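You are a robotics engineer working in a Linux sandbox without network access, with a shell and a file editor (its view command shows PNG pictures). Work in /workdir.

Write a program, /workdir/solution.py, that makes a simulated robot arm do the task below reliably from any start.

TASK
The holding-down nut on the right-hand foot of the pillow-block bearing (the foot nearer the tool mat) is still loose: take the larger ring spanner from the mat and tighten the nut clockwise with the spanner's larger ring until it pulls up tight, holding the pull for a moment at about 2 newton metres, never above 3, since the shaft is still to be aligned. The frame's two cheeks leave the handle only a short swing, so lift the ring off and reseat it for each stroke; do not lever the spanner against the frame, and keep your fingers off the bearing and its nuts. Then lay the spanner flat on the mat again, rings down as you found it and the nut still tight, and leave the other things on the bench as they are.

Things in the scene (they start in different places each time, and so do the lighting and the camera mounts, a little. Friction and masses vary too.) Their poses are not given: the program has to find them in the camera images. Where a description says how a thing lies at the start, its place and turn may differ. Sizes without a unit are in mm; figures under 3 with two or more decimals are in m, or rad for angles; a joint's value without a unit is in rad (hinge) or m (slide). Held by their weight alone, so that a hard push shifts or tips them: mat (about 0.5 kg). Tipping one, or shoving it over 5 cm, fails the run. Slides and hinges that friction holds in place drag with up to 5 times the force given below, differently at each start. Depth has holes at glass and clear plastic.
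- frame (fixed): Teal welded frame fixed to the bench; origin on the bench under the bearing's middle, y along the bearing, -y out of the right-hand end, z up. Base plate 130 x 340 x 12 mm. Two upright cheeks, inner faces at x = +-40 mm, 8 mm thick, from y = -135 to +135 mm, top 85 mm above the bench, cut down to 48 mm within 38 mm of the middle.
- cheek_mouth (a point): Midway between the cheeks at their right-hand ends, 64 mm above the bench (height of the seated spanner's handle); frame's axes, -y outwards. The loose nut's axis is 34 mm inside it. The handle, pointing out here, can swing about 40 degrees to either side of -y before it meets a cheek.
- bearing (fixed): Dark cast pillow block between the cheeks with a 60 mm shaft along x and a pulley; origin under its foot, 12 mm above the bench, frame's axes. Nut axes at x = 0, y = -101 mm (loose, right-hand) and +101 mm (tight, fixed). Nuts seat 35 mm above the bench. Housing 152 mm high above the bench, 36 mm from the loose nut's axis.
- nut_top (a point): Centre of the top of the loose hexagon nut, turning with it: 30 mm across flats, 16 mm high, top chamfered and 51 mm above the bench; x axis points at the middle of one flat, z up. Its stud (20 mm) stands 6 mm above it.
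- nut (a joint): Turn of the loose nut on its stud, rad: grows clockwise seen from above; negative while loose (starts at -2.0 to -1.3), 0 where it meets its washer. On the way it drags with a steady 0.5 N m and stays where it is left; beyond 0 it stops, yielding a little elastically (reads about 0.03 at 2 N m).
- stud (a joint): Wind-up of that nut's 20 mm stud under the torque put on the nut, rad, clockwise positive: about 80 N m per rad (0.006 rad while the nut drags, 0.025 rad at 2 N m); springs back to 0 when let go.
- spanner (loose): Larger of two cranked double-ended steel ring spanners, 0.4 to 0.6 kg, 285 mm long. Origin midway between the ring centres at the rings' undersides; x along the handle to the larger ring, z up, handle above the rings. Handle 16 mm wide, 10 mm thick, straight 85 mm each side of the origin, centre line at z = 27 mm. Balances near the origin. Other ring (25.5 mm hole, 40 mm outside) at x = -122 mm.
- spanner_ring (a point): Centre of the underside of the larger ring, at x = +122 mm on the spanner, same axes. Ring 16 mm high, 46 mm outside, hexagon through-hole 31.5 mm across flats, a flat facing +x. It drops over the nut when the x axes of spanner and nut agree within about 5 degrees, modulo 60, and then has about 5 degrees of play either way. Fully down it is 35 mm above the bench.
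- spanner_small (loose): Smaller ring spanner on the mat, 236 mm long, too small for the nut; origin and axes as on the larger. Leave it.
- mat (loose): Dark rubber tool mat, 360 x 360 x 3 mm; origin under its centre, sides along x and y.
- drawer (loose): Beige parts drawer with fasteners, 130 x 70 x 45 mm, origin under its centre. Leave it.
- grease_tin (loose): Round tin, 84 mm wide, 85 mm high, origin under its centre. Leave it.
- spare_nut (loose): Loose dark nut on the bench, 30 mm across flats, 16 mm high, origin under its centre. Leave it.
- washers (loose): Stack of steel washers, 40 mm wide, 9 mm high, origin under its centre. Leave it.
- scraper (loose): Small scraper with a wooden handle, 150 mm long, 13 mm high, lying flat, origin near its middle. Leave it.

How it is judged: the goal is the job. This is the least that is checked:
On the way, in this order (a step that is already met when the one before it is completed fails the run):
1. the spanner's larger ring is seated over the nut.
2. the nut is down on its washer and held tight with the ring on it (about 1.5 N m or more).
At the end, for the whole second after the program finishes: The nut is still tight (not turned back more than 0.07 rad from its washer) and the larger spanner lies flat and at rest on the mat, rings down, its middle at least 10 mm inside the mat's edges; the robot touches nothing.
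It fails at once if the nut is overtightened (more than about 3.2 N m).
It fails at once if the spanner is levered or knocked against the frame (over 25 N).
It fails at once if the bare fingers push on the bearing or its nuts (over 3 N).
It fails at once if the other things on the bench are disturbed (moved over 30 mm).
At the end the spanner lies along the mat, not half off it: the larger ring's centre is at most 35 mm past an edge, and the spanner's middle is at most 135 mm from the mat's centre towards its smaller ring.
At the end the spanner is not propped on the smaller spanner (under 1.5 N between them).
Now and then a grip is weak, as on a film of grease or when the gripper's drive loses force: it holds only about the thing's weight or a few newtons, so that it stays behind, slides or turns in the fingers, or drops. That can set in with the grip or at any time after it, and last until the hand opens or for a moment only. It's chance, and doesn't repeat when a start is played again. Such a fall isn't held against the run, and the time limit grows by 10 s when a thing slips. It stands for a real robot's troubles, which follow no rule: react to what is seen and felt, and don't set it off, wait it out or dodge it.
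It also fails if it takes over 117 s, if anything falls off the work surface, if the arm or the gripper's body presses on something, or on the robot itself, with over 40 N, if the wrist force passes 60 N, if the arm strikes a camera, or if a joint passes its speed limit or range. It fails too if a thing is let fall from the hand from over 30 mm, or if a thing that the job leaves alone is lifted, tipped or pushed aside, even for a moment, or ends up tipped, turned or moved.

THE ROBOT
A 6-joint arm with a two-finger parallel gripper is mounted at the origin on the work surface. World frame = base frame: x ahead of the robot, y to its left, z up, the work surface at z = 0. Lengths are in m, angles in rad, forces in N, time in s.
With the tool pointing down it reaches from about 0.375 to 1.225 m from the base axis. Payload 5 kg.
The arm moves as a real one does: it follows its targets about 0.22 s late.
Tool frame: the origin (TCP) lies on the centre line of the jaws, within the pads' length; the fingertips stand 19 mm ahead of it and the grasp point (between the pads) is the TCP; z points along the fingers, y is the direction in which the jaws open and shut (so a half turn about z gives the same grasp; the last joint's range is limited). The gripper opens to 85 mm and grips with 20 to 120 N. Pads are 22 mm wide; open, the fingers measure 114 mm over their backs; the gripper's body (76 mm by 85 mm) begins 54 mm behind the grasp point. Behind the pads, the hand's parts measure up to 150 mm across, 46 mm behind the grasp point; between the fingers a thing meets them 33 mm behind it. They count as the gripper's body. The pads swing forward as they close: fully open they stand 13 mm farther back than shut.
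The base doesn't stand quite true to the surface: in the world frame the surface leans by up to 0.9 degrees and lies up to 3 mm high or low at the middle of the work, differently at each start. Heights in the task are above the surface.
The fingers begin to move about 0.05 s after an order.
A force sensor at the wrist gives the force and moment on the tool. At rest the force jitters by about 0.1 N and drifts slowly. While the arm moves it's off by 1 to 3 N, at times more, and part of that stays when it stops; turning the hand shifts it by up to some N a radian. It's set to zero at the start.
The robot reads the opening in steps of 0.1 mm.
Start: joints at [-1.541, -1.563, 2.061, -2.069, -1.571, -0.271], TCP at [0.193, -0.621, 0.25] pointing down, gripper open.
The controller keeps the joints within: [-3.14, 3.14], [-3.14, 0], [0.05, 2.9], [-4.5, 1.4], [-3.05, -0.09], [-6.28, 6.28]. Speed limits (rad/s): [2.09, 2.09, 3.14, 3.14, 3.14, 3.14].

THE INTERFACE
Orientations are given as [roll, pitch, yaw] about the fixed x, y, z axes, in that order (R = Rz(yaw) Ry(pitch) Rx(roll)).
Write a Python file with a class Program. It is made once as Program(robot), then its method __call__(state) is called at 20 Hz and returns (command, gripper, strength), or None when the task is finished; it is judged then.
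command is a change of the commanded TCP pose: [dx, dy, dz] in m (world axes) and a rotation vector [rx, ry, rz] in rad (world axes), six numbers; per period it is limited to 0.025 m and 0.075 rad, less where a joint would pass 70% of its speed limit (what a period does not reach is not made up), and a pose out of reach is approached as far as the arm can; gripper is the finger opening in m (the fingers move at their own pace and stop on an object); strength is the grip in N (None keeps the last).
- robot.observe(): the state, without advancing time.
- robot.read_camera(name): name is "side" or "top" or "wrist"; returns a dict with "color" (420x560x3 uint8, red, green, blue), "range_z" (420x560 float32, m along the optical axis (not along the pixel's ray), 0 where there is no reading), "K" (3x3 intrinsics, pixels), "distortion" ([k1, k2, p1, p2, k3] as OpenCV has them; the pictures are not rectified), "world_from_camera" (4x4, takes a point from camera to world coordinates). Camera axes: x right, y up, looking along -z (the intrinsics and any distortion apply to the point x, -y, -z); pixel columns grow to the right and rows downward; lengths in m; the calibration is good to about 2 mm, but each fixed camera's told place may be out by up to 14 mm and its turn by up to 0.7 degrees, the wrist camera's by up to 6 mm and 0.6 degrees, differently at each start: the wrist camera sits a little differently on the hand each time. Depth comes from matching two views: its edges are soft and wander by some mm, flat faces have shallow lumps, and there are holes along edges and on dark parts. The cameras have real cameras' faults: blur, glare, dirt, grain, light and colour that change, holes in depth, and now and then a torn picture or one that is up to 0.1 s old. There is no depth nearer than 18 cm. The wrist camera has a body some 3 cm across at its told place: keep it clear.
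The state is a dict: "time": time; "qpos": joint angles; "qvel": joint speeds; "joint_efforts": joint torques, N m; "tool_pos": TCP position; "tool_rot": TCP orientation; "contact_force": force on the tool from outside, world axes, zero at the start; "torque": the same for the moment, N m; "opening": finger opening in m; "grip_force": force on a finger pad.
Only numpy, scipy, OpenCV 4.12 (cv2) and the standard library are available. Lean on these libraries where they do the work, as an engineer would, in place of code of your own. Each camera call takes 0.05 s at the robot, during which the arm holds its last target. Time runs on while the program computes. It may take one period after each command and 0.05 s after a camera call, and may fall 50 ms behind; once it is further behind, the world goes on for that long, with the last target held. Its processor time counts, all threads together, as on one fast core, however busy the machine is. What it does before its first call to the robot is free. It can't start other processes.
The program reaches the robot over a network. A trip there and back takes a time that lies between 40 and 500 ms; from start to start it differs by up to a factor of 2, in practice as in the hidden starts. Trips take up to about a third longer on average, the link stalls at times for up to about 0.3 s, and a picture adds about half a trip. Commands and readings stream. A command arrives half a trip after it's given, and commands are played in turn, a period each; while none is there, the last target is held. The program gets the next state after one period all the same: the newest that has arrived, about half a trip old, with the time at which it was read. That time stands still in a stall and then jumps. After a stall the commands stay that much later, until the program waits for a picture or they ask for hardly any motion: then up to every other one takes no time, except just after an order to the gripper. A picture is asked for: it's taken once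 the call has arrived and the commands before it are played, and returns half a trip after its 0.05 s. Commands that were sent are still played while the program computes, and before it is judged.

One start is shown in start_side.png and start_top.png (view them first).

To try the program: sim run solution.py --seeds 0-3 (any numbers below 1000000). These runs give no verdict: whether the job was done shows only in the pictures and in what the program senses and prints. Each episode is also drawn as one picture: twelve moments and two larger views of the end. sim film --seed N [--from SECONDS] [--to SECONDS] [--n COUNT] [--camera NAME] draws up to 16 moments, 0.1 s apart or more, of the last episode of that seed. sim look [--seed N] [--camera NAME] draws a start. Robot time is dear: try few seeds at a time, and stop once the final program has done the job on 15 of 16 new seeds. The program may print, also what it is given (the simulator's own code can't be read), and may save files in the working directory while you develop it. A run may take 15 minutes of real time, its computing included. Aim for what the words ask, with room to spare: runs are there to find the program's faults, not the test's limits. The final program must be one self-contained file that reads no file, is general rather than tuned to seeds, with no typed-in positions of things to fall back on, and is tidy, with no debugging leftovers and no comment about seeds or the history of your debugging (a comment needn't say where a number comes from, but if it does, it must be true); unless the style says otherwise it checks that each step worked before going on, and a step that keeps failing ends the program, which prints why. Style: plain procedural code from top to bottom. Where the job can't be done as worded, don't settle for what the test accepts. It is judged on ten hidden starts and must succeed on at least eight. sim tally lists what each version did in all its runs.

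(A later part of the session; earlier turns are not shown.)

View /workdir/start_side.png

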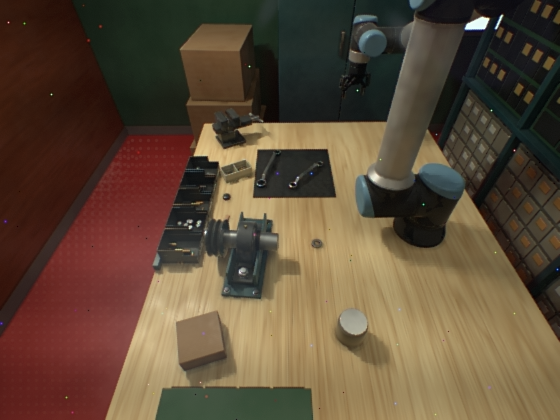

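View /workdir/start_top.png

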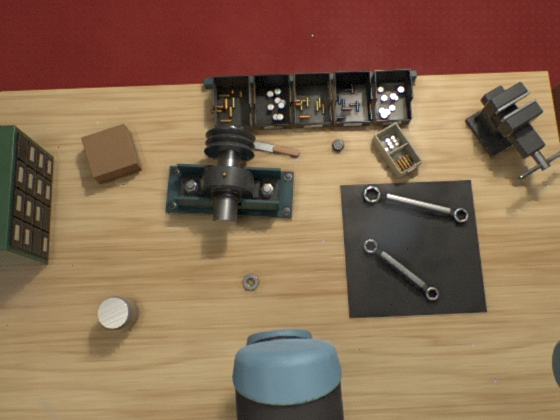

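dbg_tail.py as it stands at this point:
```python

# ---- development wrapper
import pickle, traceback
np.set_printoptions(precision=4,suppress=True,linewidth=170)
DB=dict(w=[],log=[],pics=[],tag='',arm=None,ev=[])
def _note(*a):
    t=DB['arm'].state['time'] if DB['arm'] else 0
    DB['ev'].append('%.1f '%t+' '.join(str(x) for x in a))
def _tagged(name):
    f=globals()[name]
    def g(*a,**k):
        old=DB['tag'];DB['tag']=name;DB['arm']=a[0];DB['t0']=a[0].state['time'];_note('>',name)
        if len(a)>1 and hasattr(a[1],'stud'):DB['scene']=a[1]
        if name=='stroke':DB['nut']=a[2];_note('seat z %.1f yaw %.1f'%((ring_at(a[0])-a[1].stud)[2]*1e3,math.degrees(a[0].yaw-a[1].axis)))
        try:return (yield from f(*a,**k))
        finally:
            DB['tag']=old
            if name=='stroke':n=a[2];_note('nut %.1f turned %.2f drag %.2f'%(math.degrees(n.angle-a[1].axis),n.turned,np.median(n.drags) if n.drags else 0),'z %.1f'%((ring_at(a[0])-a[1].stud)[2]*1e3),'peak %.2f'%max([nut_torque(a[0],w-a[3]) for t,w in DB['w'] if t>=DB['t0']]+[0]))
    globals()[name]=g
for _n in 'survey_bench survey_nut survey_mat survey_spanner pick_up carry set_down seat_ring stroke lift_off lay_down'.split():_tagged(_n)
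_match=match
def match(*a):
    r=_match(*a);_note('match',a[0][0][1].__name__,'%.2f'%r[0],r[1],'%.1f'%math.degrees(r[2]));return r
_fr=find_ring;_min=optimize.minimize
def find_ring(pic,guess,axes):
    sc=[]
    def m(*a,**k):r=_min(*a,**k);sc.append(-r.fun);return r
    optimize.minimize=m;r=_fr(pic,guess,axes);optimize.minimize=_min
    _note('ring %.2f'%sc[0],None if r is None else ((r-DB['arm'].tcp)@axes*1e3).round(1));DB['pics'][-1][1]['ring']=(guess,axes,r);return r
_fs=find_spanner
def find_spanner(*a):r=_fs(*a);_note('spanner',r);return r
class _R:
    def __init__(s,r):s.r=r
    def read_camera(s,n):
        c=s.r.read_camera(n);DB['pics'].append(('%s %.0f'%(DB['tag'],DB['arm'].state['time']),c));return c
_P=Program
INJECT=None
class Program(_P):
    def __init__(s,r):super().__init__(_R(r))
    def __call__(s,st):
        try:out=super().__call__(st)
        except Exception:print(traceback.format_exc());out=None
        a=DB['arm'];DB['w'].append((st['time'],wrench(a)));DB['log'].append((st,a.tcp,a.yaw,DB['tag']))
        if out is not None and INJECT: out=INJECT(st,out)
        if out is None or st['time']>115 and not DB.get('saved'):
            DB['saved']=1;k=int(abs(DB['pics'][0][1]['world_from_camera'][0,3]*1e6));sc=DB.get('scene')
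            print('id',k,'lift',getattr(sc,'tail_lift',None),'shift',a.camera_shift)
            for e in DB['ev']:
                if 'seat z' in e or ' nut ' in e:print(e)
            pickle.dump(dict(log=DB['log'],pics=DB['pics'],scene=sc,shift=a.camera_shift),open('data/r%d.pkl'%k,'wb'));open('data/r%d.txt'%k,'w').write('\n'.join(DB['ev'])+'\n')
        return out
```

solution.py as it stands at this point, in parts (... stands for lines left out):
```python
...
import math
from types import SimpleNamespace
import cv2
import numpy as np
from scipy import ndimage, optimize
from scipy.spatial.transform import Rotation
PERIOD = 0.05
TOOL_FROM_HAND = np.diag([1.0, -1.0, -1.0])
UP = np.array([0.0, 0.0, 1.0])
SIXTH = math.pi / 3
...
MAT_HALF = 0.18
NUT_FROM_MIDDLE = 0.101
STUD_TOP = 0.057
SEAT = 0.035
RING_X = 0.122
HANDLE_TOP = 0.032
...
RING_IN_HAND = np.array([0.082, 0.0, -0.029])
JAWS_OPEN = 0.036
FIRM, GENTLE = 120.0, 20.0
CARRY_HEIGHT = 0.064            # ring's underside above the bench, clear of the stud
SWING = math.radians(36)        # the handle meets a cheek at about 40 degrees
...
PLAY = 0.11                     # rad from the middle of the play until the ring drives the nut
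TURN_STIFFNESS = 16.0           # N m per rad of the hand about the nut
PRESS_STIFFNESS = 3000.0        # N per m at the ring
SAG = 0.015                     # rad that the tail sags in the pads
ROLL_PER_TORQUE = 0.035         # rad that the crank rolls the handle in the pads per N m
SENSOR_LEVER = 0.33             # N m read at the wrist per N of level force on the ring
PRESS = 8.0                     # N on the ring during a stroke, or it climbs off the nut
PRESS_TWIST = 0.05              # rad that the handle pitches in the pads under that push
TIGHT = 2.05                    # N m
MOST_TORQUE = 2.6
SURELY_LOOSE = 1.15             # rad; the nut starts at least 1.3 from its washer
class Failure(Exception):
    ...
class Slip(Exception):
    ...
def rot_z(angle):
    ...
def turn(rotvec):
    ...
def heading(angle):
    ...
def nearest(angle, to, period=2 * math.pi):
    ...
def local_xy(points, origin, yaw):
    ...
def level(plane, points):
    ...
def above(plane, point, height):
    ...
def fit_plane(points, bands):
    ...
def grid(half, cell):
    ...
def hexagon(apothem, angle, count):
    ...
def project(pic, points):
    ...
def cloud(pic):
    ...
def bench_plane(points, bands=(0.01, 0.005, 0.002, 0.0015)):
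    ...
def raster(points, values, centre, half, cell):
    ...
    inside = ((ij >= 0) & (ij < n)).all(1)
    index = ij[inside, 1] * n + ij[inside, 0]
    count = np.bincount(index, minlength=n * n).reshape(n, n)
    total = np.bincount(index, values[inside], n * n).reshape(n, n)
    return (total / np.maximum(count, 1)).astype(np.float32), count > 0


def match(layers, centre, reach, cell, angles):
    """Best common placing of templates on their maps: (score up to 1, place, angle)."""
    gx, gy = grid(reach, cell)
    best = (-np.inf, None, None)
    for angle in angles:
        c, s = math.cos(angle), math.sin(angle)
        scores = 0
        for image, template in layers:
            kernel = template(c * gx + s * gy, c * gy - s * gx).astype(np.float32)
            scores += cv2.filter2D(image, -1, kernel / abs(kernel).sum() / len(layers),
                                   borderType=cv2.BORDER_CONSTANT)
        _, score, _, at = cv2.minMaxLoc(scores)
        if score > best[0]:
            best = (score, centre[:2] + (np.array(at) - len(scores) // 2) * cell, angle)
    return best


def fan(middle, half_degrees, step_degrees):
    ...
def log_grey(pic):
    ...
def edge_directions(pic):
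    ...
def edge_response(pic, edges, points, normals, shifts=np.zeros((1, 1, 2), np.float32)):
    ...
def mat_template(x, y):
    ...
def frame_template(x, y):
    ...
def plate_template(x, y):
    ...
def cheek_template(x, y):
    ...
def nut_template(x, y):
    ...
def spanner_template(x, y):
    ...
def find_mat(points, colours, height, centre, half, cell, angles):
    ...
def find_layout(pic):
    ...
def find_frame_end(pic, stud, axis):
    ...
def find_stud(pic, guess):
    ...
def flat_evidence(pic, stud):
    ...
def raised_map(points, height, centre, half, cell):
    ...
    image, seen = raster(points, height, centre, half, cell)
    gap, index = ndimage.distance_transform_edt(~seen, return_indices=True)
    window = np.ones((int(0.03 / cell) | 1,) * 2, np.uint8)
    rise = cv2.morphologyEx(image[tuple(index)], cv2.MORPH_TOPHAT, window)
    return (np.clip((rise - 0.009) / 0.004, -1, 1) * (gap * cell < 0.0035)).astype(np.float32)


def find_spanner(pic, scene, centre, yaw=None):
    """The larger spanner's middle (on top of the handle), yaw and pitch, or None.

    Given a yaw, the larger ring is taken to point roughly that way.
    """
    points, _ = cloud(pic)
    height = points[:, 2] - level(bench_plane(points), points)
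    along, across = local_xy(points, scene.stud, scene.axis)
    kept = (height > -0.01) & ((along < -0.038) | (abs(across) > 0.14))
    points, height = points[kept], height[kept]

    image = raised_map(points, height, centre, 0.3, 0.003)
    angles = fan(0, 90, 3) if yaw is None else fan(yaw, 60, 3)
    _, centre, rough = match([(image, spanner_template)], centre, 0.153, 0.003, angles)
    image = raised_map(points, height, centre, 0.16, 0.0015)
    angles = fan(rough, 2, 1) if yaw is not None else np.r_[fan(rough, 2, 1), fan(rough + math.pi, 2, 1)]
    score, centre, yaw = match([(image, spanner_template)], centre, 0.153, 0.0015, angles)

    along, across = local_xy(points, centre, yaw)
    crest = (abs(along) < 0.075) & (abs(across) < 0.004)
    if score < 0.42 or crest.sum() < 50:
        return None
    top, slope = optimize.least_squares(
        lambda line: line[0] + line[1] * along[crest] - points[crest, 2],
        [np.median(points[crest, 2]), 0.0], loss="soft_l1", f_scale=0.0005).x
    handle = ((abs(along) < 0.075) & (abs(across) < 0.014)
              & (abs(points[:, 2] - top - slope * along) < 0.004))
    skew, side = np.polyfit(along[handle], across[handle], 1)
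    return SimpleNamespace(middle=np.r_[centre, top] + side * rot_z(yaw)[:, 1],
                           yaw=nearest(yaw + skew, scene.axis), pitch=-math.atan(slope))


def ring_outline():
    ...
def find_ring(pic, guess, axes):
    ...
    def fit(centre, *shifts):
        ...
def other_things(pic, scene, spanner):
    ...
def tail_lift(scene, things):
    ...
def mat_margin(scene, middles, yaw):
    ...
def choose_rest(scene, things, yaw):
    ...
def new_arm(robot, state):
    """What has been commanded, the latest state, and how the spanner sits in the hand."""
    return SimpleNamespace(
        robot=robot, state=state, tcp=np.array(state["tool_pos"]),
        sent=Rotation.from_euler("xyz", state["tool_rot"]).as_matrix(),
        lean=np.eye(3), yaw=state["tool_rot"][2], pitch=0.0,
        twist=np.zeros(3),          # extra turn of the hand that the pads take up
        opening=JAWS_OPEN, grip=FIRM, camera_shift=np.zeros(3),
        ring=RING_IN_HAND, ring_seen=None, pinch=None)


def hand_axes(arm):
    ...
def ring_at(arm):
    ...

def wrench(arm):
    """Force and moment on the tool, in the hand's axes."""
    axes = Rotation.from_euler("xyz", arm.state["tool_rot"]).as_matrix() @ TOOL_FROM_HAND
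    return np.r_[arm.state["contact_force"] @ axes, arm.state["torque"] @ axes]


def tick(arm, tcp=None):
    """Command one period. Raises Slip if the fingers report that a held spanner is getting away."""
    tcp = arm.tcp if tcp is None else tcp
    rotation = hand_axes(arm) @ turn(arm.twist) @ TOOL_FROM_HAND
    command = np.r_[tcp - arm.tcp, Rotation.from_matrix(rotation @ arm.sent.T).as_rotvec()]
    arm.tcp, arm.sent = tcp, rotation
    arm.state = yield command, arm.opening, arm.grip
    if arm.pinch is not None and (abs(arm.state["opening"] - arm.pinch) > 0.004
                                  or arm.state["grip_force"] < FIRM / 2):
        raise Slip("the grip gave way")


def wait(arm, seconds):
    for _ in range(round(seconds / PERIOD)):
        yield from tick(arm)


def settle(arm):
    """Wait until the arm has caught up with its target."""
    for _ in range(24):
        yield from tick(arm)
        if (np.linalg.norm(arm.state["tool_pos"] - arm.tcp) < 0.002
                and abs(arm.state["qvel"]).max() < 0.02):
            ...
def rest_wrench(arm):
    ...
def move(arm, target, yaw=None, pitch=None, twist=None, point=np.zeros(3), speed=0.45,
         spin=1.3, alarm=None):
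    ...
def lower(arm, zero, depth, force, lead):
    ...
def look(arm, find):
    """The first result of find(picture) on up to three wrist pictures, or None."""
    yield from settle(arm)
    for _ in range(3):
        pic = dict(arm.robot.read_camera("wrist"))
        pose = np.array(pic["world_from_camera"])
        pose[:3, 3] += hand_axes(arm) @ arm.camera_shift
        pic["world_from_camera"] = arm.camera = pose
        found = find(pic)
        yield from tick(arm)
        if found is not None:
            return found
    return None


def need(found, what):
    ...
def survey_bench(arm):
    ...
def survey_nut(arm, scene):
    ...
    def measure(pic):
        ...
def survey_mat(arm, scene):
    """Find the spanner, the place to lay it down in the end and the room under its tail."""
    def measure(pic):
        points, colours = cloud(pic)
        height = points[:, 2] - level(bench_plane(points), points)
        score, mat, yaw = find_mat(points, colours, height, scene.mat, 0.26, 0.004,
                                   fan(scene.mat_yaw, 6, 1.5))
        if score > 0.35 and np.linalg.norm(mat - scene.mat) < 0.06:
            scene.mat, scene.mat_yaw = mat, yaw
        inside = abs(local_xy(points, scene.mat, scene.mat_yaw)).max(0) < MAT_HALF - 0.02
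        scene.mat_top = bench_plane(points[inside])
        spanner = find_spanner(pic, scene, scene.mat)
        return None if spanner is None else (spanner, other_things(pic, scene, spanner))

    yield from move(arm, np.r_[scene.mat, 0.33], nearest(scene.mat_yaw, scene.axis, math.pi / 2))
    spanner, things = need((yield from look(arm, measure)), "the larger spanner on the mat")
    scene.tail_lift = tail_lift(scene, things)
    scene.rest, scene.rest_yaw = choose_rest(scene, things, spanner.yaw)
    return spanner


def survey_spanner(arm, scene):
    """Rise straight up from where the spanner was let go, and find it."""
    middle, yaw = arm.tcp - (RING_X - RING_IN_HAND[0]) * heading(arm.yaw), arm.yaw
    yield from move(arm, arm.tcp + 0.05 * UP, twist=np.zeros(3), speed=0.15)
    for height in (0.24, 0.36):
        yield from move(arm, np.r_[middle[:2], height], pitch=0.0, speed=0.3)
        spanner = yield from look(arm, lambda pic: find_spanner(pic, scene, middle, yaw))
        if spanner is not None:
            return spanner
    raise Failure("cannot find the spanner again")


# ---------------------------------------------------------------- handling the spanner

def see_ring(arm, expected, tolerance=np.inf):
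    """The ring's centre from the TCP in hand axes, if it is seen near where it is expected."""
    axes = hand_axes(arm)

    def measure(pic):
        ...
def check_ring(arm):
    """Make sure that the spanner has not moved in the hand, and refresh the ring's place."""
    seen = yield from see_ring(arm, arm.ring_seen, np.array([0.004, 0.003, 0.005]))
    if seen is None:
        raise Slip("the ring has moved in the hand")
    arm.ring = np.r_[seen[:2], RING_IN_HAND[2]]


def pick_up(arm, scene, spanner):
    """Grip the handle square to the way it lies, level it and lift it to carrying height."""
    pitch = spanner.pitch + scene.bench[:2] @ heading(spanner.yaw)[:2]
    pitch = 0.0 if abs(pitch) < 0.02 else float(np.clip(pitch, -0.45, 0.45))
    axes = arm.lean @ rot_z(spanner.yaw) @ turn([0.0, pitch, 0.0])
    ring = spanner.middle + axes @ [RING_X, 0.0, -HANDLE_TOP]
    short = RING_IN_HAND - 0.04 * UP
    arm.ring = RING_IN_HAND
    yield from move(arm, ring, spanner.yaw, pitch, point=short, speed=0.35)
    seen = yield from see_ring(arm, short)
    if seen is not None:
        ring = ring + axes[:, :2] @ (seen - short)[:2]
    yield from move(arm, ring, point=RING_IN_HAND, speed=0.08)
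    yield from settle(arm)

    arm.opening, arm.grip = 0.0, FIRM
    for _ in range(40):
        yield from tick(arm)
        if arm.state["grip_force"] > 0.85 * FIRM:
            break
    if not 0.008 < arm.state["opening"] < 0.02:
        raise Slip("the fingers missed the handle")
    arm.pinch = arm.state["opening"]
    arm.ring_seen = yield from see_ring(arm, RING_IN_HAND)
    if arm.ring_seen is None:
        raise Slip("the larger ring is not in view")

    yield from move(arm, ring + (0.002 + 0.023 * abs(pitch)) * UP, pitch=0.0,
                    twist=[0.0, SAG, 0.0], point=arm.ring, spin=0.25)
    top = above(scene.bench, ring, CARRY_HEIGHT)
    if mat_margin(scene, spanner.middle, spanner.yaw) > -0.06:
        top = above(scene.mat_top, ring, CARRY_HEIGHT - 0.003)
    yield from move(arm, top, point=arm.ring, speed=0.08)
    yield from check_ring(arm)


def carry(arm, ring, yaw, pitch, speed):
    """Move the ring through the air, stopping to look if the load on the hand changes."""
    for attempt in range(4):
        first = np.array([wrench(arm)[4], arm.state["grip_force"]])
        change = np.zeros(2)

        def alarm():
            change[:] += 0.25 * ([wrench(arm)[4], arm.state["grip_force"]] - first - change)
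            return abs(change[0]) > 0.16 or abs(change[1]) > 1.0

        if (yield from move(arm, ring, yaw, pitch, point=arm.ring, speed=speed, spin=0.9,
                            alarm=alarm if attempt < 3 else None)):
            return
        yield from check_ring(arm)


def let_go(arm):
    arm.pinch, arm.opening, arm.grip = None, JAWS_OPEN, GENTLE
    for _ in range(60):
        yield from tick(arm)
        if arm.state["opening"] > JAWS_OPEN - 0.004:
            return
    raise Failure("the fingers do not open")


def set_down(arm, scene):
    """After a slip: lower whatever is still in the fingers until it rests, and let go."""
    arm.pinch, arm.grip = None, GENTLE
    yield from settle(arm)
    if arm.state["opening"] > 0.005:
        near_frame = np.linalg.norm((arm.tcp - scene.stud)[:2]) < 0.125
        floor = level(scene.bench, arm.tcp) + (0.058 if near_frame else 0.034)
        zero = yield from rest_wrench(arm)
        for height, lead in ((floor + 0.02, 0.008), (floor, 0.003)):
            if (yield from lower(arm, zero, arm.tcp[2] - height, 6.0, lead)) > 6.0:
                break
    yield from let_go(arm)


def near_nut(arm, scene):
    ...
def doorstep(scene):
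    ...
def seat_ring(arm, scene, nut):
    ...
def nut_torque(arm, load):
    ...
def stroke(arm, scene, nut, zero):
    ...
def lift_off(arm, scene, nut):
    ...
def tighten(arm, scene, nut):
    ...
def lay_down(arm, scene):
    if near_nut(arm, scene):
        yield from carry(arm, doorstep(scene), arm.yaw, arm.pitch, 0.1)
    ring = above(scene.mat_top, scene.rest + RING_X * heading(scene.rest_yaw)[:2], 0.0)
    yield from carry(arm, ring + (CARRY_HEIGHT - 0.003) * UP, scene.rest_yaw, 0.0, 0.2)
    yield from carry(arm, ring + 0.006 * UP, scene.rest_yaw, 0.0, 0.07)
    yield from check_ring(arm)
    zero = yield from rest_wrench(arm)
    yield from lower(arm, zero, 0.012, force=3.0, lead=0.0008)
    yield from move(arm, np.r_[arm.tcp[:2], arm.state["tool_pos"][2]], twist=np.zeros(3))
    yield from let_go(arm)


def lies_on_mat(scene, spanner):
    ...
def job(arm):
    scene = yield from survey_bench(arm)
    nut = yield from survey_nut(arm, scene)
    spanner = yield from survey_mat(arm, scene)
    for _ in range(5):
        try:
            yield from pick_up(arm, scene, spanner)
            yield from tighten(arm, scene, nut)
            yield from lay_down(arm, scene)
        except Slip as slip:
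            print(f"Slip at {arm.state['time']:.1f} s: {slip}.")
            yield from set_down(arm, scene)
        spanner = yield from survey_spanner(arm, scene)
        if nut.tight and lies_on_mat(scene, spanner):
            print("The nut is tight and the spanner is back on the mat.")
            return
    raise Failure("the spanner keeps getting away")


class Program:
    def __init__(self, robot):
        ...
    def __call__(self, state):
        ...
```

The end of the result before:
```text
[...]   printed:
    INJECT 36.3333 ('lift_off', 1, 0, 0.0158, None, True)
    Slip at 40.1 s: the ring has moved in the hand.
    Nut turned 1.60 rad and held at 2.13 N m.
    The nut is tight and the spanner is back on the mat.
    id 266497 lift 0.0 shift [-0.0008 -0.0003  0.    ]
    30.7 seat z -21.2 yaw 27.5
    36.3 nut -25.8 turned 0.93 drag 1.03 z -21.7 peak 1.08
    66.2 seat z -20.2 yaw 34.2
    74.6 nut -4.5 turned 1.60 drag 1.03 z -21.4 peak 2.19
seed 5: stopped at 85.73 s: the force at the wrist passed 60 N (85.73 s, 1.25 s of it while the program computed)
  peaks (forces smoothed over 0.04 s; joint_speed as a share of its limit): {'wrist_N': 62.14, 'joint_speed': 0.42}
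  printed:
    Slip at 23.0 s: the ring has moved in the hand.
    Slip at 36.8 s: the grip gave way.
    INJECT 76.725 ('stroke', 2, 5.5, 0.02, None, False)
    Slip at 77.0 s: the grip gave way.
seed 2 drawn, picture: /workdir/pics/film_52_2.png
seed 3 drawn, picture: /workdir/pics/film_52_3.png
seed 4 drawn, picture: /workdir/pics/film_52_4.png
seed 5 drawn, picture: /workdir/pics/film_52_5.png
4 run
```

```bash
cd /workdir; sim film --seed 2 --from 20 --to 34.3 --n 16 --camera wrist; sim film --seed 3 --from 33.5 --to 52 --n 16 --camera wrist; sim film --seed 5 --from 76.5 --to 85.7 --n 16 --camera wrist; sim film --seed 5 --from 18 --to 48 --n 16 --camera wrist; tail -42 data/r247916.txt; sed -n '/set_down/,/stroke/p' data/r266497.txt
```

View /workdir/pics/part_3_2.png

View /workdir/pics/part_4_3.png

View /workdir/pics/part_5_5.png

View /workdir/pics/part_6_5.png

```text
picture: /workdir/pics/part_3_2.png
picture: /workdir/pics/part_4_3.png
picture: /workdir/pics/part_5_5.png
picture: /workdir/pics/part_6_5.png
30.8 > lift_off
32.8 ring 0.82 [ 81.7   0.8 -30.6]
33.1 > seat_ring
33.1 > carry
34.1 > set_down
35.2 > survey_spanner
36.9 match spanner_template 0.47 [0.8302 0.0545] 89.0
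36.9 match spanner_template 0.46 [0.8302 0.0545] 89.0
36.9 spanner namespace(middle=array([0.8246, 0.0546, 0.0284]), yaw=np.float64(1.5702043844788403), pitch=0.032474283031865885)
37.3 > pick_up
39.1 ring 0.07 None
39.4 ring 0.07 None
39.7 ring 0.07 None
43.3 > set_down
43.8 > survey_spanner
45.7 match spanner_template 0.43 [0.9566 0.0545] 90.0
45.7 match spanner_template 0.43 [0.9581 0.0515] 90.0
45.7 spanner namespace(middle=array([0.9513, 0.0515, 0.0675]), yaw=np.float64(1.5626650153420503), pitch=-0.026428036715362264)
46.2 > pick_up
47.6 ring 0.11 None
47.9 ring 0.11 None
48.2 ring 0.11 None
51.7 > set_down
52.2 > survey_spanner
53.9 match spanner_template 0.38 [0.8223 0.0576] 89.5
53.9 match spanner_template 0.35 [0.8208 0.0561] 89.5
53.9 spanner None
54.4 match spanner_template 0.41 [0.8223 0.0546] 89.5
54.4 match spanner_template 0.37 [0.8223 0.0561] 89.5
54.4 spanner None
54.8 match spanner_template 0.37 [0.8223 0.0576] 89.5
54.8 match spanner_template 0.34 [0.8223 0.0561] 89.5
54.8 spanner None
56.5 match spanner_template 0.37 [0.9573 0.0636] 89.5
56.5 match spanner_template 0.38 [0.9558 0.0606] 89.5
56.5 spanner None
56.9 match spanner_template 0.41 [0.9573 0.0606] 89.5
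56.9 match spanner_template 0.40 [0.9558 0.0606] 91.5
56.9 spanner None
57.3 match spanner_template 0.38 [0.9543 0.0516] 89.5
57.3 match spanner_template 0.37 [0.9633 0.0726] 89.5
57.3 spanner None
40.1 > set_down
45.6 > survey_spanner
47.5 match spanner_template 0.36 [0.4343 0.0396] 53.6
47.5 match spanner_template 0.36 [0.4358 0.0411] 52.6
47.5 spanner None
48.1 match spanner_template 0.37 [0.4343 0.0396] 53.6
48.1 match spanner_template 0.36 [0.4343 0.0396] 52.6
48.1 spanner None
48.7 match spanner_template 0.35 [0.4283 0.0306] 53.6
48.7 match spanner_template 0.36 [0.4343 0.0381] 52.6
48.7 spanner None
50.7 match spanner_template 0.58 [0.4433 0.0516] 53.6
50.7 match spanner_template 0.56 [0.4418 0.0501] 53.6
50.7 spanner namespace(middle=array([0.4414, 0.0504, 0.0595]), yaw=np.float64(0.9416315799345494), pitch=-0.20102876190616922)
51.3 > pick_up
53.1 ring 0.81 [ 80.3  -1.4 -69.4]
55.6 ring 0.78 [ 82.3  -0.7 -29.9]
58.2 ring 0.71 [ 81.9   0.5 -30.3]
58.7 > seat_ring
58.7 > carry
61.2 ring 0.76 [ 82.3   0.7 -31.3]
66.2 > stroke
```

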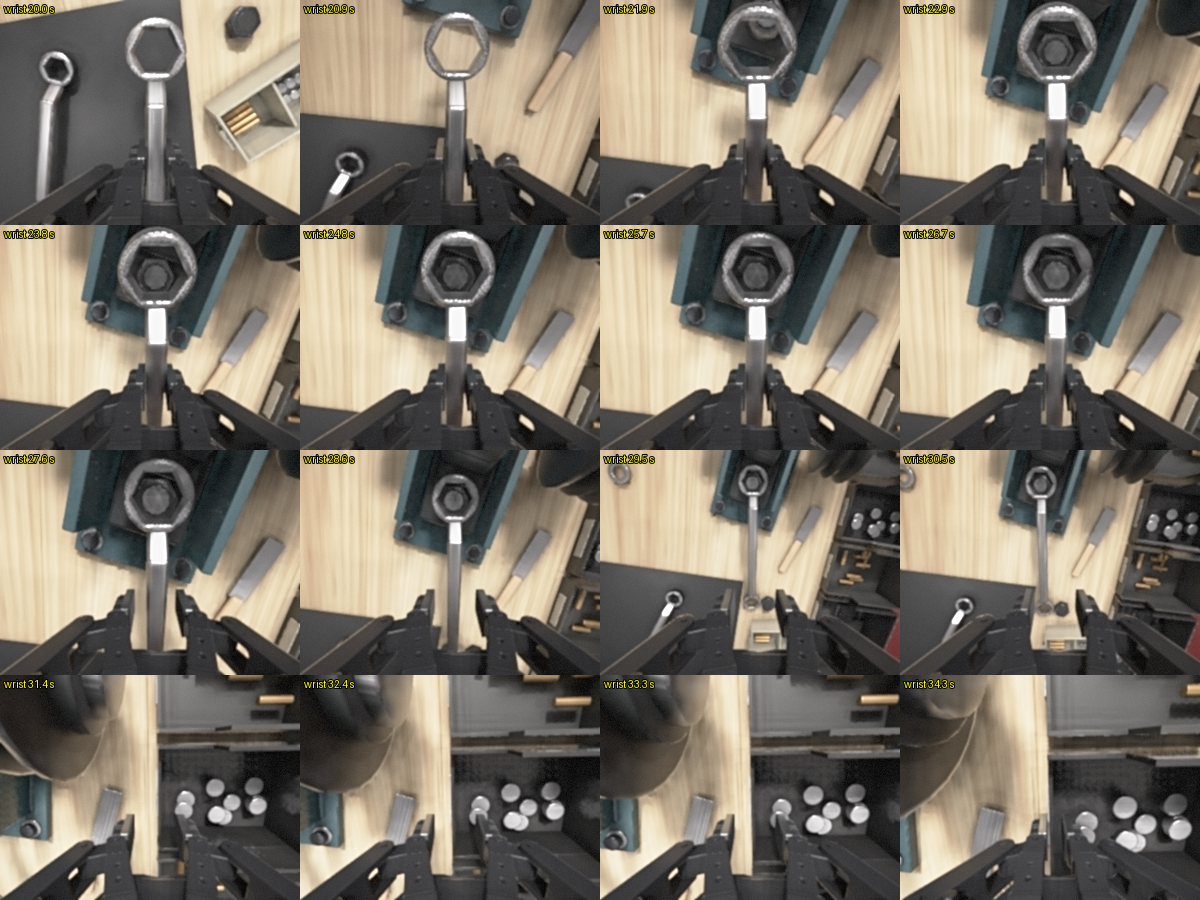

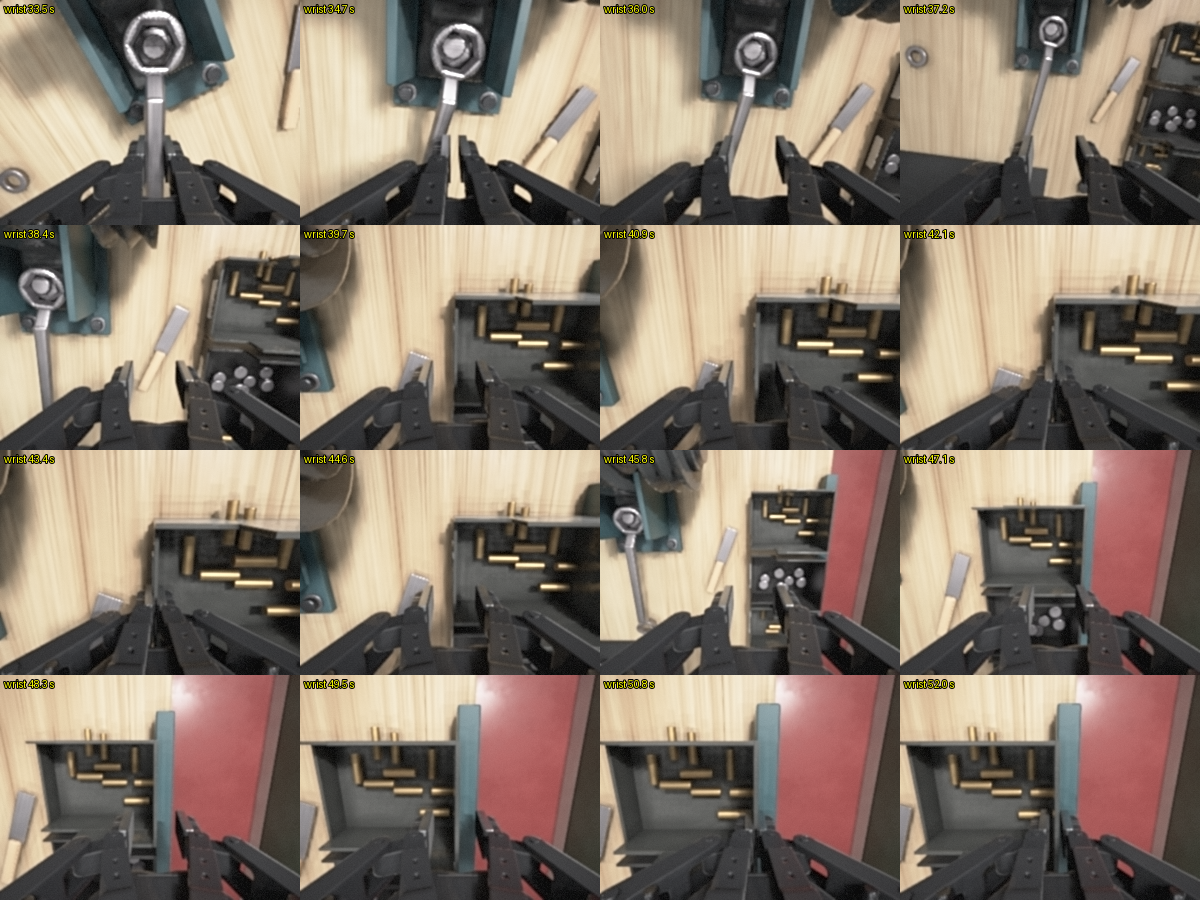

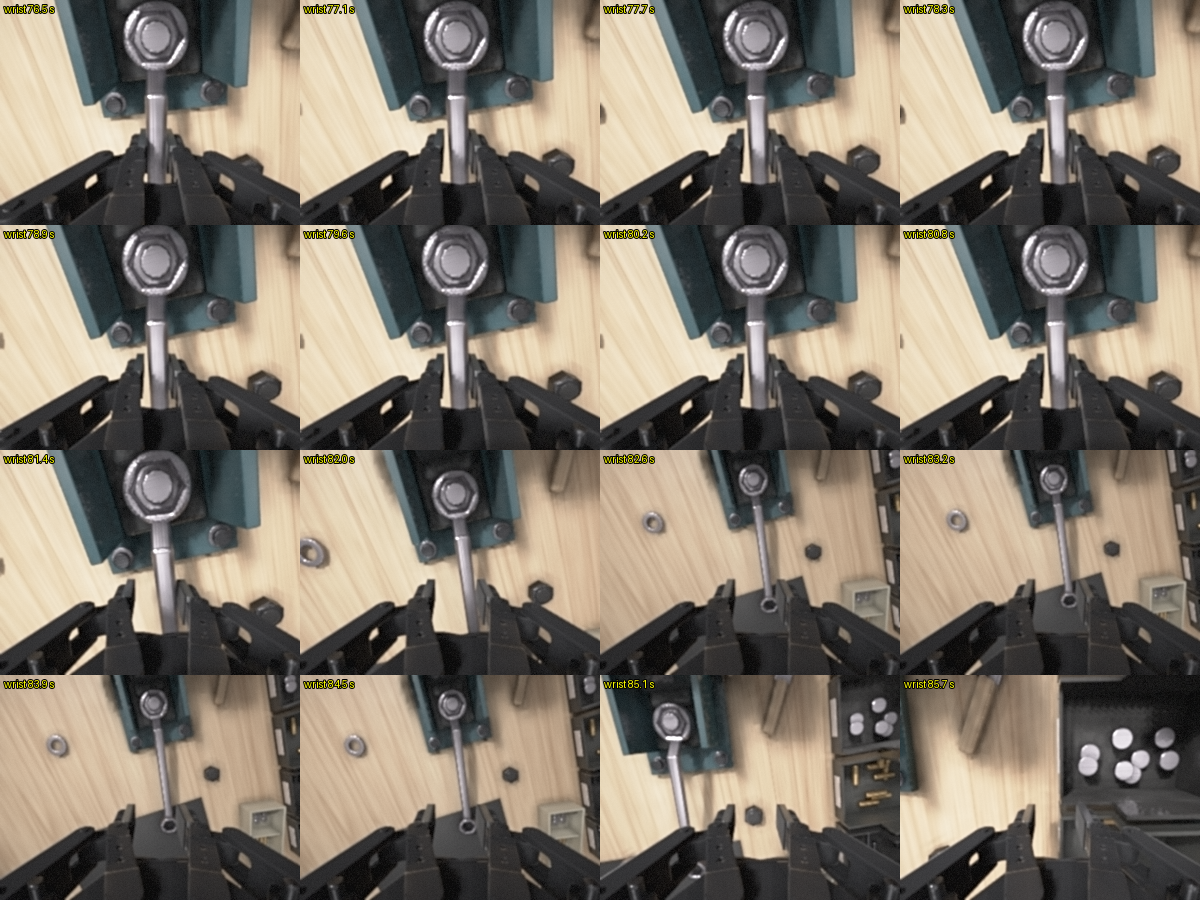

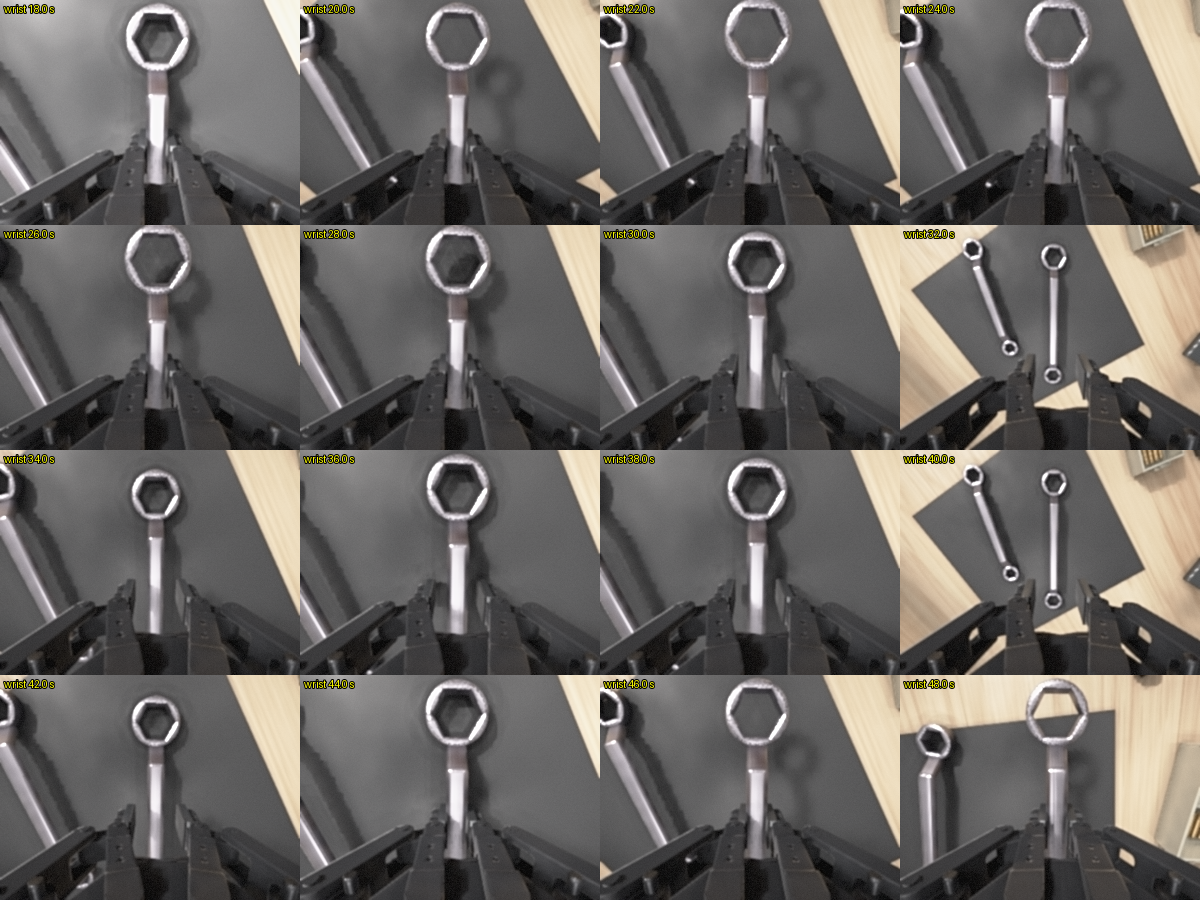

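```bash
cd /workdir; cp data/r247916.pkl data/s3.pkl; cp data/r266497.pkl data/s4.pkl; cat > v16.py <<'E'
from solution import *
import pickle
out=[]
for f,idx in (('s3',[0,1]),('s4',[0,3])):
    D=pickle.load(open('data/%s.pkl'%f,'rb'));ps=[c for n,c in D['pics'] if n.startswith('survey_spanner')];sc=D['scene']
    for i in idx:
        c=ps[i];P,_=cloud(c);h=P[:,2]-level(bench_plane(P),P);ce=sc.stud-.1*heading(sc.axis)
        H,S=raster(P,h,ce,.3,.0015);a=cv2.applyColorMap(np.clip((H+.005)/.1*255,0,255).astype(np.uint8),cv2.COLORMAP_TURBO);a[~S]=0
        r=raised_map(P,h,ce,.3,.0015);out.append(np.vstack([a,cv2.cvtColor((r*127+127).astype(np.uint8),cv2.COLOR_GRAY2BGR)]))
cv2.imwrite('m.png',np.hstack(out))
E
python3 v16.py
```

View /workdir/m.png

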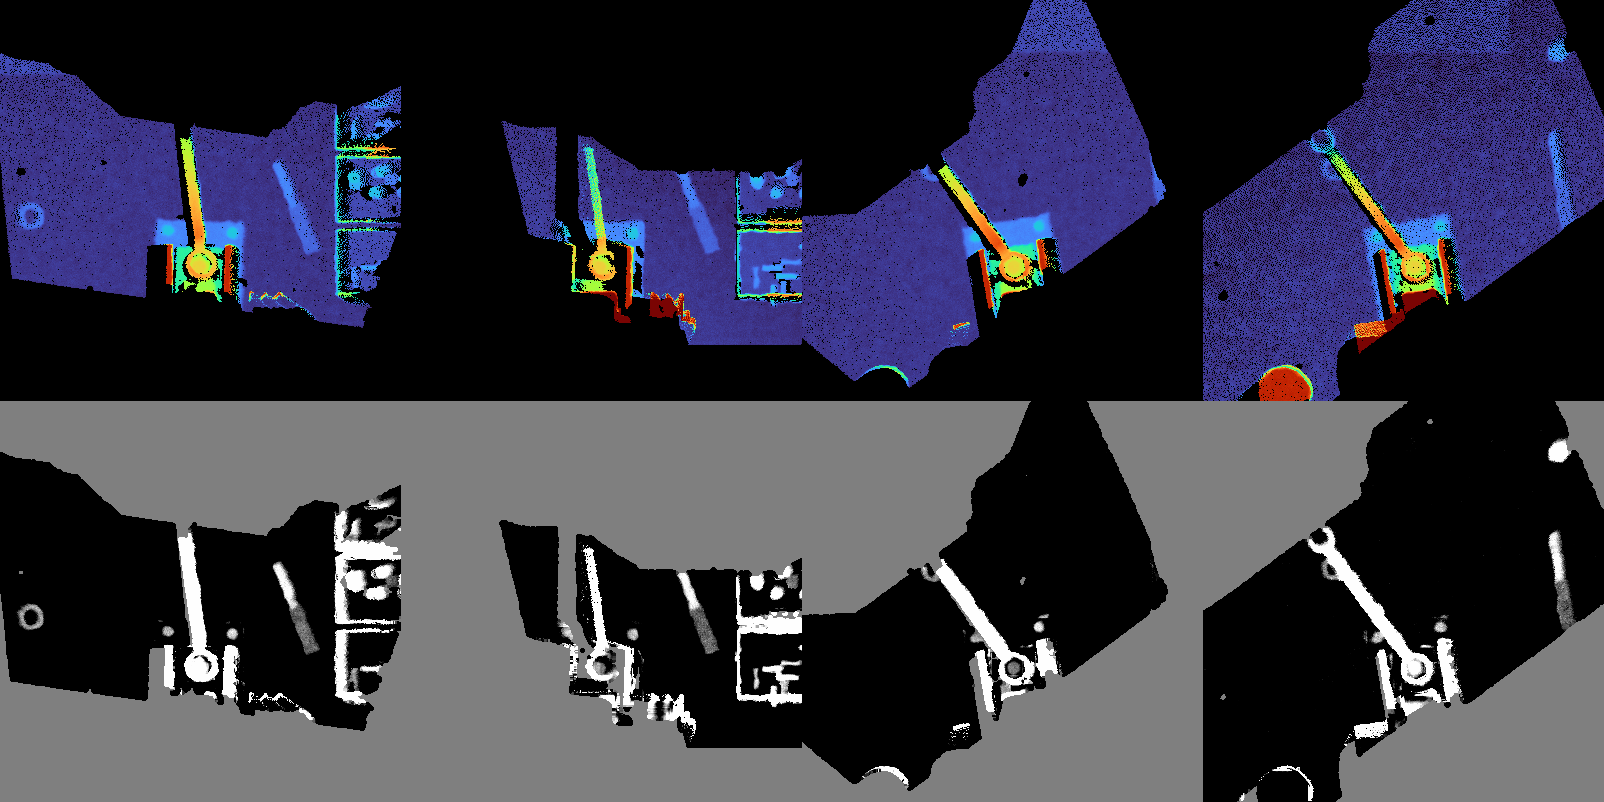

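```bash
cd /workdir; python3 - <<'E'
s=open('solution.py').read()
def rep(a,b):
    global s
    assert s.count(a)==1,a
    s=s.replace(a,b)
rep('''def match(layers, centre, reach, cell, angles):
    """Best common placing of templates on their maps: (score up to 1, place, angle)."""
    gx, gy = grid(reach, cell)
''','''def match(layers, centre, size, cell, angles, within=np.inf):
    """Best common placing of templates on maps around centre: (score up to 1, place, angle)."""
    gx, gy = grid(size, cell)
    n = len(layers[0][0])
    allowed = (np.hypot(*np.indices((n, n)) - n // 2) * cell < within).astype(np.uint8)
''')
rep("cv2.minMaxLoc(scores)","cv2.minMaxLoc(scores, allowed)")
rep("(np.array(at) - len(scores) // 2) * cell, angle","(np.array(at) - n // 2) * cell, angle")
i=s.index("def find_spanner(");j=s.index("    along, across = local_xy(points, centre, yaw)")
s=s[:i]+'''def find_spanner(pic, centre, within, yaw=None):
    """The larger spanner's middle (on top of the handle), yaw and pitch, or None.

    Its middle lies within a distance of centre. Given a yaw, it points roughly that way.
    """
    points, _ = cloud(pic)
    height = points[:, 2] - level(bench_plane(points), points)
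    points, height = points[height > -0.01], height[height > -0.01]

    image = raised_map(points, height, centre, within + 0.15, 0.003)
    angles = fan(0, 90, 3) if yaw is None else fan(yaw, 60, 3)
    _, centre, rough = match([(image, spanner_template)], centre, 0.153, 0.003, angles, within)
    image = raised_map(points, height, centre, 0.16, 0.0015)
    angles = fan(rough, 2, 1)
    if yaw is None:
        angles = np.r_[angles, angles + math.pi]
    score, centre, yaw = match([(image, spanner_template)], centre, 0.153, 0.0015, angles, 0.015)

'''+s[j:]
rep("score < 0.42 or","score < 0.48 or")
rep("yaw=nearest(yaw + skew, scene.axis), pitch","yaw=yaw + skew, pitch")
rep("find_spanner(pic, scene, scene.mat)","find_spanner(pic, scene.mat, MAT_HALF)")
rep("    scene.tail_lift = tail_lift(scene, things)\n","    spanner.yaw = nearest(spanner.yaw, scene.axis)\n    scene.tail_lift = tail_lift(scene, things)\n")
i=s.index("def survey_spanner(");j=s.index("# ---------------------------------------------------------------- handling")
s=s[:i]+'''def survey_spanner(arm):
    """Rise clear of the spanner and find it near where it left the hand."""
    tcp, yaw = arm.parted
    middle = tcp - (RING_X - RING_IN_HAND[0]) * heading(yaw)
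    yield from move(arm, arm.tcp + 0.05 * UP, twist=np.zeros(3), speed=0.15)
    for side, within in ((0.0, 0.07), (math.pi / 2, 0.16)):
        above_it = np.r_[middle[:2], 0.34] - 0.02 * heading(yaw + side)
        yield from move(arm, above_it, yaw + side, pitch=0.0, speed=0.35)
        spanner = yield from look(arm, lambda pic: find_spanner(pic, middle, within, yaw))
        if spanner is not None:
            return spanner
    raise Failure("cannot find the spanner again")


'''+s[j:]
rep("survey_spanner(arm, scene)\n","survey_spanner(arm)\n")
rep("ring=RING_IN_HAND, ring_seen=None, pinch=None)","ring=RING_IN_HAND, ring_seen=None, pinch=None, loose_for=0, hanging=None, parted=None)")
rep('''    if arm.pinch is not None and (abs(arm.state["opening"] - arm.pinch) > 0.004
                                  or arm.state["grip_force"] < FIRM / 2):
        raise Slip("the grip gave way")
''','''    loose = arm.pinch is not None and (abs(arm.state["opening"] - arm.pinch) > 0.004
                                       or arm.state["grip_force"] < FIRM / 2)
    arm.loose_for = arm.loose_for + 1 if loose else 0
    if arm.loose_for >= 2:
        raise Slip("the grip gave way")
''')
rep('''def wait(arm, seconds):
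    for _ in range(round(seconds / PERIOD)):
        yield from tick(arm)


''','')
rep('''def tick(arm''','''def hang(arm):
    """Pitching moment and pad force: both change when a carried spanner turns in the fingers."""
    return np.array([wrench(arm)[4], arm.state["grip_force"]])


def tick(arm''')
rep('''    arm.ring = np.r_[seen[:2], RING_IN_HAND[2]]
''','''    arm.ring, arm.hanging = np.r_[seen[:2], RING_IN_HAND[2]], hang(arm)
''')
rep('''        first = np.array([wrench(arm)[4], arm.state["grip_force"]])
''','')
rep('''([wrench(arm)[4], arm.state["grip_force"]] - first - change)''','''(hang(arm) - arm.hanging - change)''')
rep('''        ring = ring + axes[:, :2] @ (seen - short)[:2]
    yield from move(arm, ring, point=RING_IN_HAND, speed=0.08)
''','''        ring = ring + axes[:, :2] @ (seen - short)[:2]
    else:
        zero = yield from rest_wrench(arm)
        if (yield from lower(arm, zero, 0.038, force=6.0, lead=0.003)) > 6.0:
            raise Slip("something is in the fingers' way")
    yield from move(arm, ring, point=RING_IN_HAND, speed=0.08)
''')
rep('''    for _ in range(40):
        yield from tick(arm)
        if arm.state["grip_force"] > 0.85 * FIRM:
            break
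''','''    firm_for = 0
    for _ in range(40):
        yield from tick(arm)
        firm_for += arm.state["grip_force"] > 0.85 * FIRM
        if firm_for >= 4:
            break
''')
rep('''def let_go(arm):
    arm.pinch, arm.opening, arm.grip = None, JAWS_OPEN, GENTLE
''','''def let_go(arm):
    arm.pinch, arm.opening, arm.grip = None, JAWS_OPEN, GENTLE
''')
rep('''    yield from settle(arm)
    if arm.state["opening"] > 0.005:
''','''    arm.parted = arm.state["tool_pos"], nearest(arm.state["tool_rot"][2], arm.yaw)
    yield from settle(arm)
    if arm.opening == 0.0 and arm.state["opening"] > 0.005:
        arm.parted = arm.tcp, arm.yaw
''')
rep("(floor + 0.02, 0.008)","(floor + 0.015, 0.008)")
rep('''twist=np.zeros(3))
    yield from let_go(arm)
''','''twist=np.zeros(3))
    arm.parted = arm.tcp, arm.yaw
    yield from let_go(arm)
''')
open('solution.py','w').write(s)

s=open('dbg_tail.py').read()
s=s.replace("if out is None or st['time']>115 and not DB.get('saved'):","if out is None or DB['tag']!=DB.get('ptag') and any('set_down' in e for e in DB['ev']) and DB['tag']=='pick_up':")
s=s.replace("            print('id'","            if out is None:print('id'").replace("if 'seat z' in e or ' nut ' in e:","if out is None and ('seat z' in e or ' nut ' in e):").replace("        return out","        DB['ptag']=DB['tag']\n        return out")
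s=s.replace("def match(*a):","def match(*a):")
open('dbg_tail.py','w').write(s)
E
cat > v17.py <<'E'
import solution;from solution import *
import pickle
m=solution.match
def mm(*a):r=m(*a);print('  %.2f'%r[0],r[1]);return r
solution.match=mm
for f,idx in (('s3',[0,1]),('s4',[0,3])):
    D=pickle.load(open('data/%s.pkl'%f,'rb'));ps=[c for n,c in D['pics'] if n.startswith('survey_spanner')];sc=D['scene']
    for i in idx:
        y=sc.axis if f=='s3' else .94
        print(find_spanner(ps[i],sc.stud-.12*heading(y),.07,y))
E
python3 v17.py; . mk.sh; mk "{237163:('carry',1,1.2,.0158,None,True),247916:('carry',3,.7,.02,.5,False),244340:('stroke',2,5.5,.02,None,False)}"; sim run inj.py --seeds 2-3;  sim run inj.py --seeds 5
```

```text
  0.57 [ 0.60595762 -0.01100913]
  0.57 [ 0.60745762 -0.00950913]
namespace(middle=array([ 0.60722854, -0.00947897,  0.05898013]), yaw=np.float64(1.4269570052076073), pitch=-0.17847293488764)
  0.48 [ 0.60895762 -0.01100913]
  0.41 [ 0.60895762 -0.00950913]
None
  0.58 [0.44118671 0.05030019]
  0.54 [0.44268671 0.05180019]
namespace(middle=array([0.44246985, 0.05195857, 0.05941237]), yaw=np.float64(0.941089544460988), pitch=-0.20092367462430297)
  0.80 [0.44418671 0.05330019]
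  0.78 [0.44268671 0.05180019]
namespace(middle=array([0.44224739, 0.05212105, 0.0596721 ]), yaw=np.float64(0.9414369390616982), pitch=-0.20107174948486142)
seed 2: ran (85.81 s, 1.37 s of it while the program computed)
  peaks (forces smoothed over 0.04 s; joint_speed as a share of its limit): {'wrist_N': 33.57, 'joint_speed': 0.45}
  printed:
    INJECT 20.8083 ('carry', 1, 1.2, 0.0158, None, True)
    Slip at 23.0 s: the ring has moved in the hand.
    Slip at 35.8 s: the grip gave way.
    Nut turned 1.46 rad and held at 2.27 N m.
    The nut is tight and the spanner is back on the mat.
    id 237163 lift 0.0 shift [0.0046 0.0014 0.    ]
    51.7 seat z -20.6 yaw 17.5
    55.5 nut -25.6 turned 0.75 drag 1.03 z -21.0 peak 1.06
    64.2 seat z -20.6 yaw 34.4
    70.9 nut -6.1 turned 1.46 drag 1.02 z -22.0 peak 2.39
seed 3: ran (83.18 s, 1.14 s of it while the program computed)
  peaks (forces smoothed over 0.04 s; joint_speed as a share of its limit): {'wrist_N': 17.4, 'joint_speed': 0.38}
  printed:
    INJECT 33.925 ('carry', 3, 0.7, 0.02, 0.5, False)
    Slip at 34.2 s: the grip gave way.
    Slip at 47.0 s: the ring has moved in the hand.
    Nut turned 1.38 rad and held at 2.11 N m.
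    The nut is tight and the spanner is back on the mat.
    id 247916 lift 0.0 shift [-0.      0.0003  0.    ]
    27.4 seat z -21.1 yaw 14.5
    30.9 nut -25.5 turned 0.70 drag 1.06 z -22.0 peak 1.10
    61.6 seat z -20.8 yaw 34.5
    67.9 nut -4.5 turned 1.38 drag 1.05 z -22.6 peak 2.31
seed 2 drawn, picture: /workdir/pics/film_54_2.png
seed 3 drawn, picture: /workdir/pics/film_54_3.png
2 run
seed 5: ran (90.35 s, 1.35 s of it while the program computed)
  peaks (forces smoothed over 0.04 s; joint_speed as a share of its limit): {'wrist_N': 14.89, 'joint_speed': 0.42}
  printed:
    INJECT 50.325 ('stroke', 2, 5.5, 0.02, None, False)
    Slip at 50.7 s: the grip gave way.
    Nut turned 1.75 rad and held at 2.13 N m.
    The nut is tight and the spanner is back on the mat.
    id 244340 lift 0.0 shift [-0.004   0.0021  0.    ]
    29.3 seat z -21.8 yaw 35.0
    35.2 nut -25.1 turned 1.05 drag 1.16 z -22.5 peak 1.19
    44.8 seat z -21.9 yaw 34.9
    50.7 nut -1.0 turned 1.68 drag 1.16 z -22.7 peak 1.19
    70.9 seat z -20.8 yaw -1.0
    74.2 nut -5.4 turned 1.75 drag 1.16 z -22.4 peak 2.27
seed 5 drawn, picture: /workdir/pics/film_55_5.png
1 run
```

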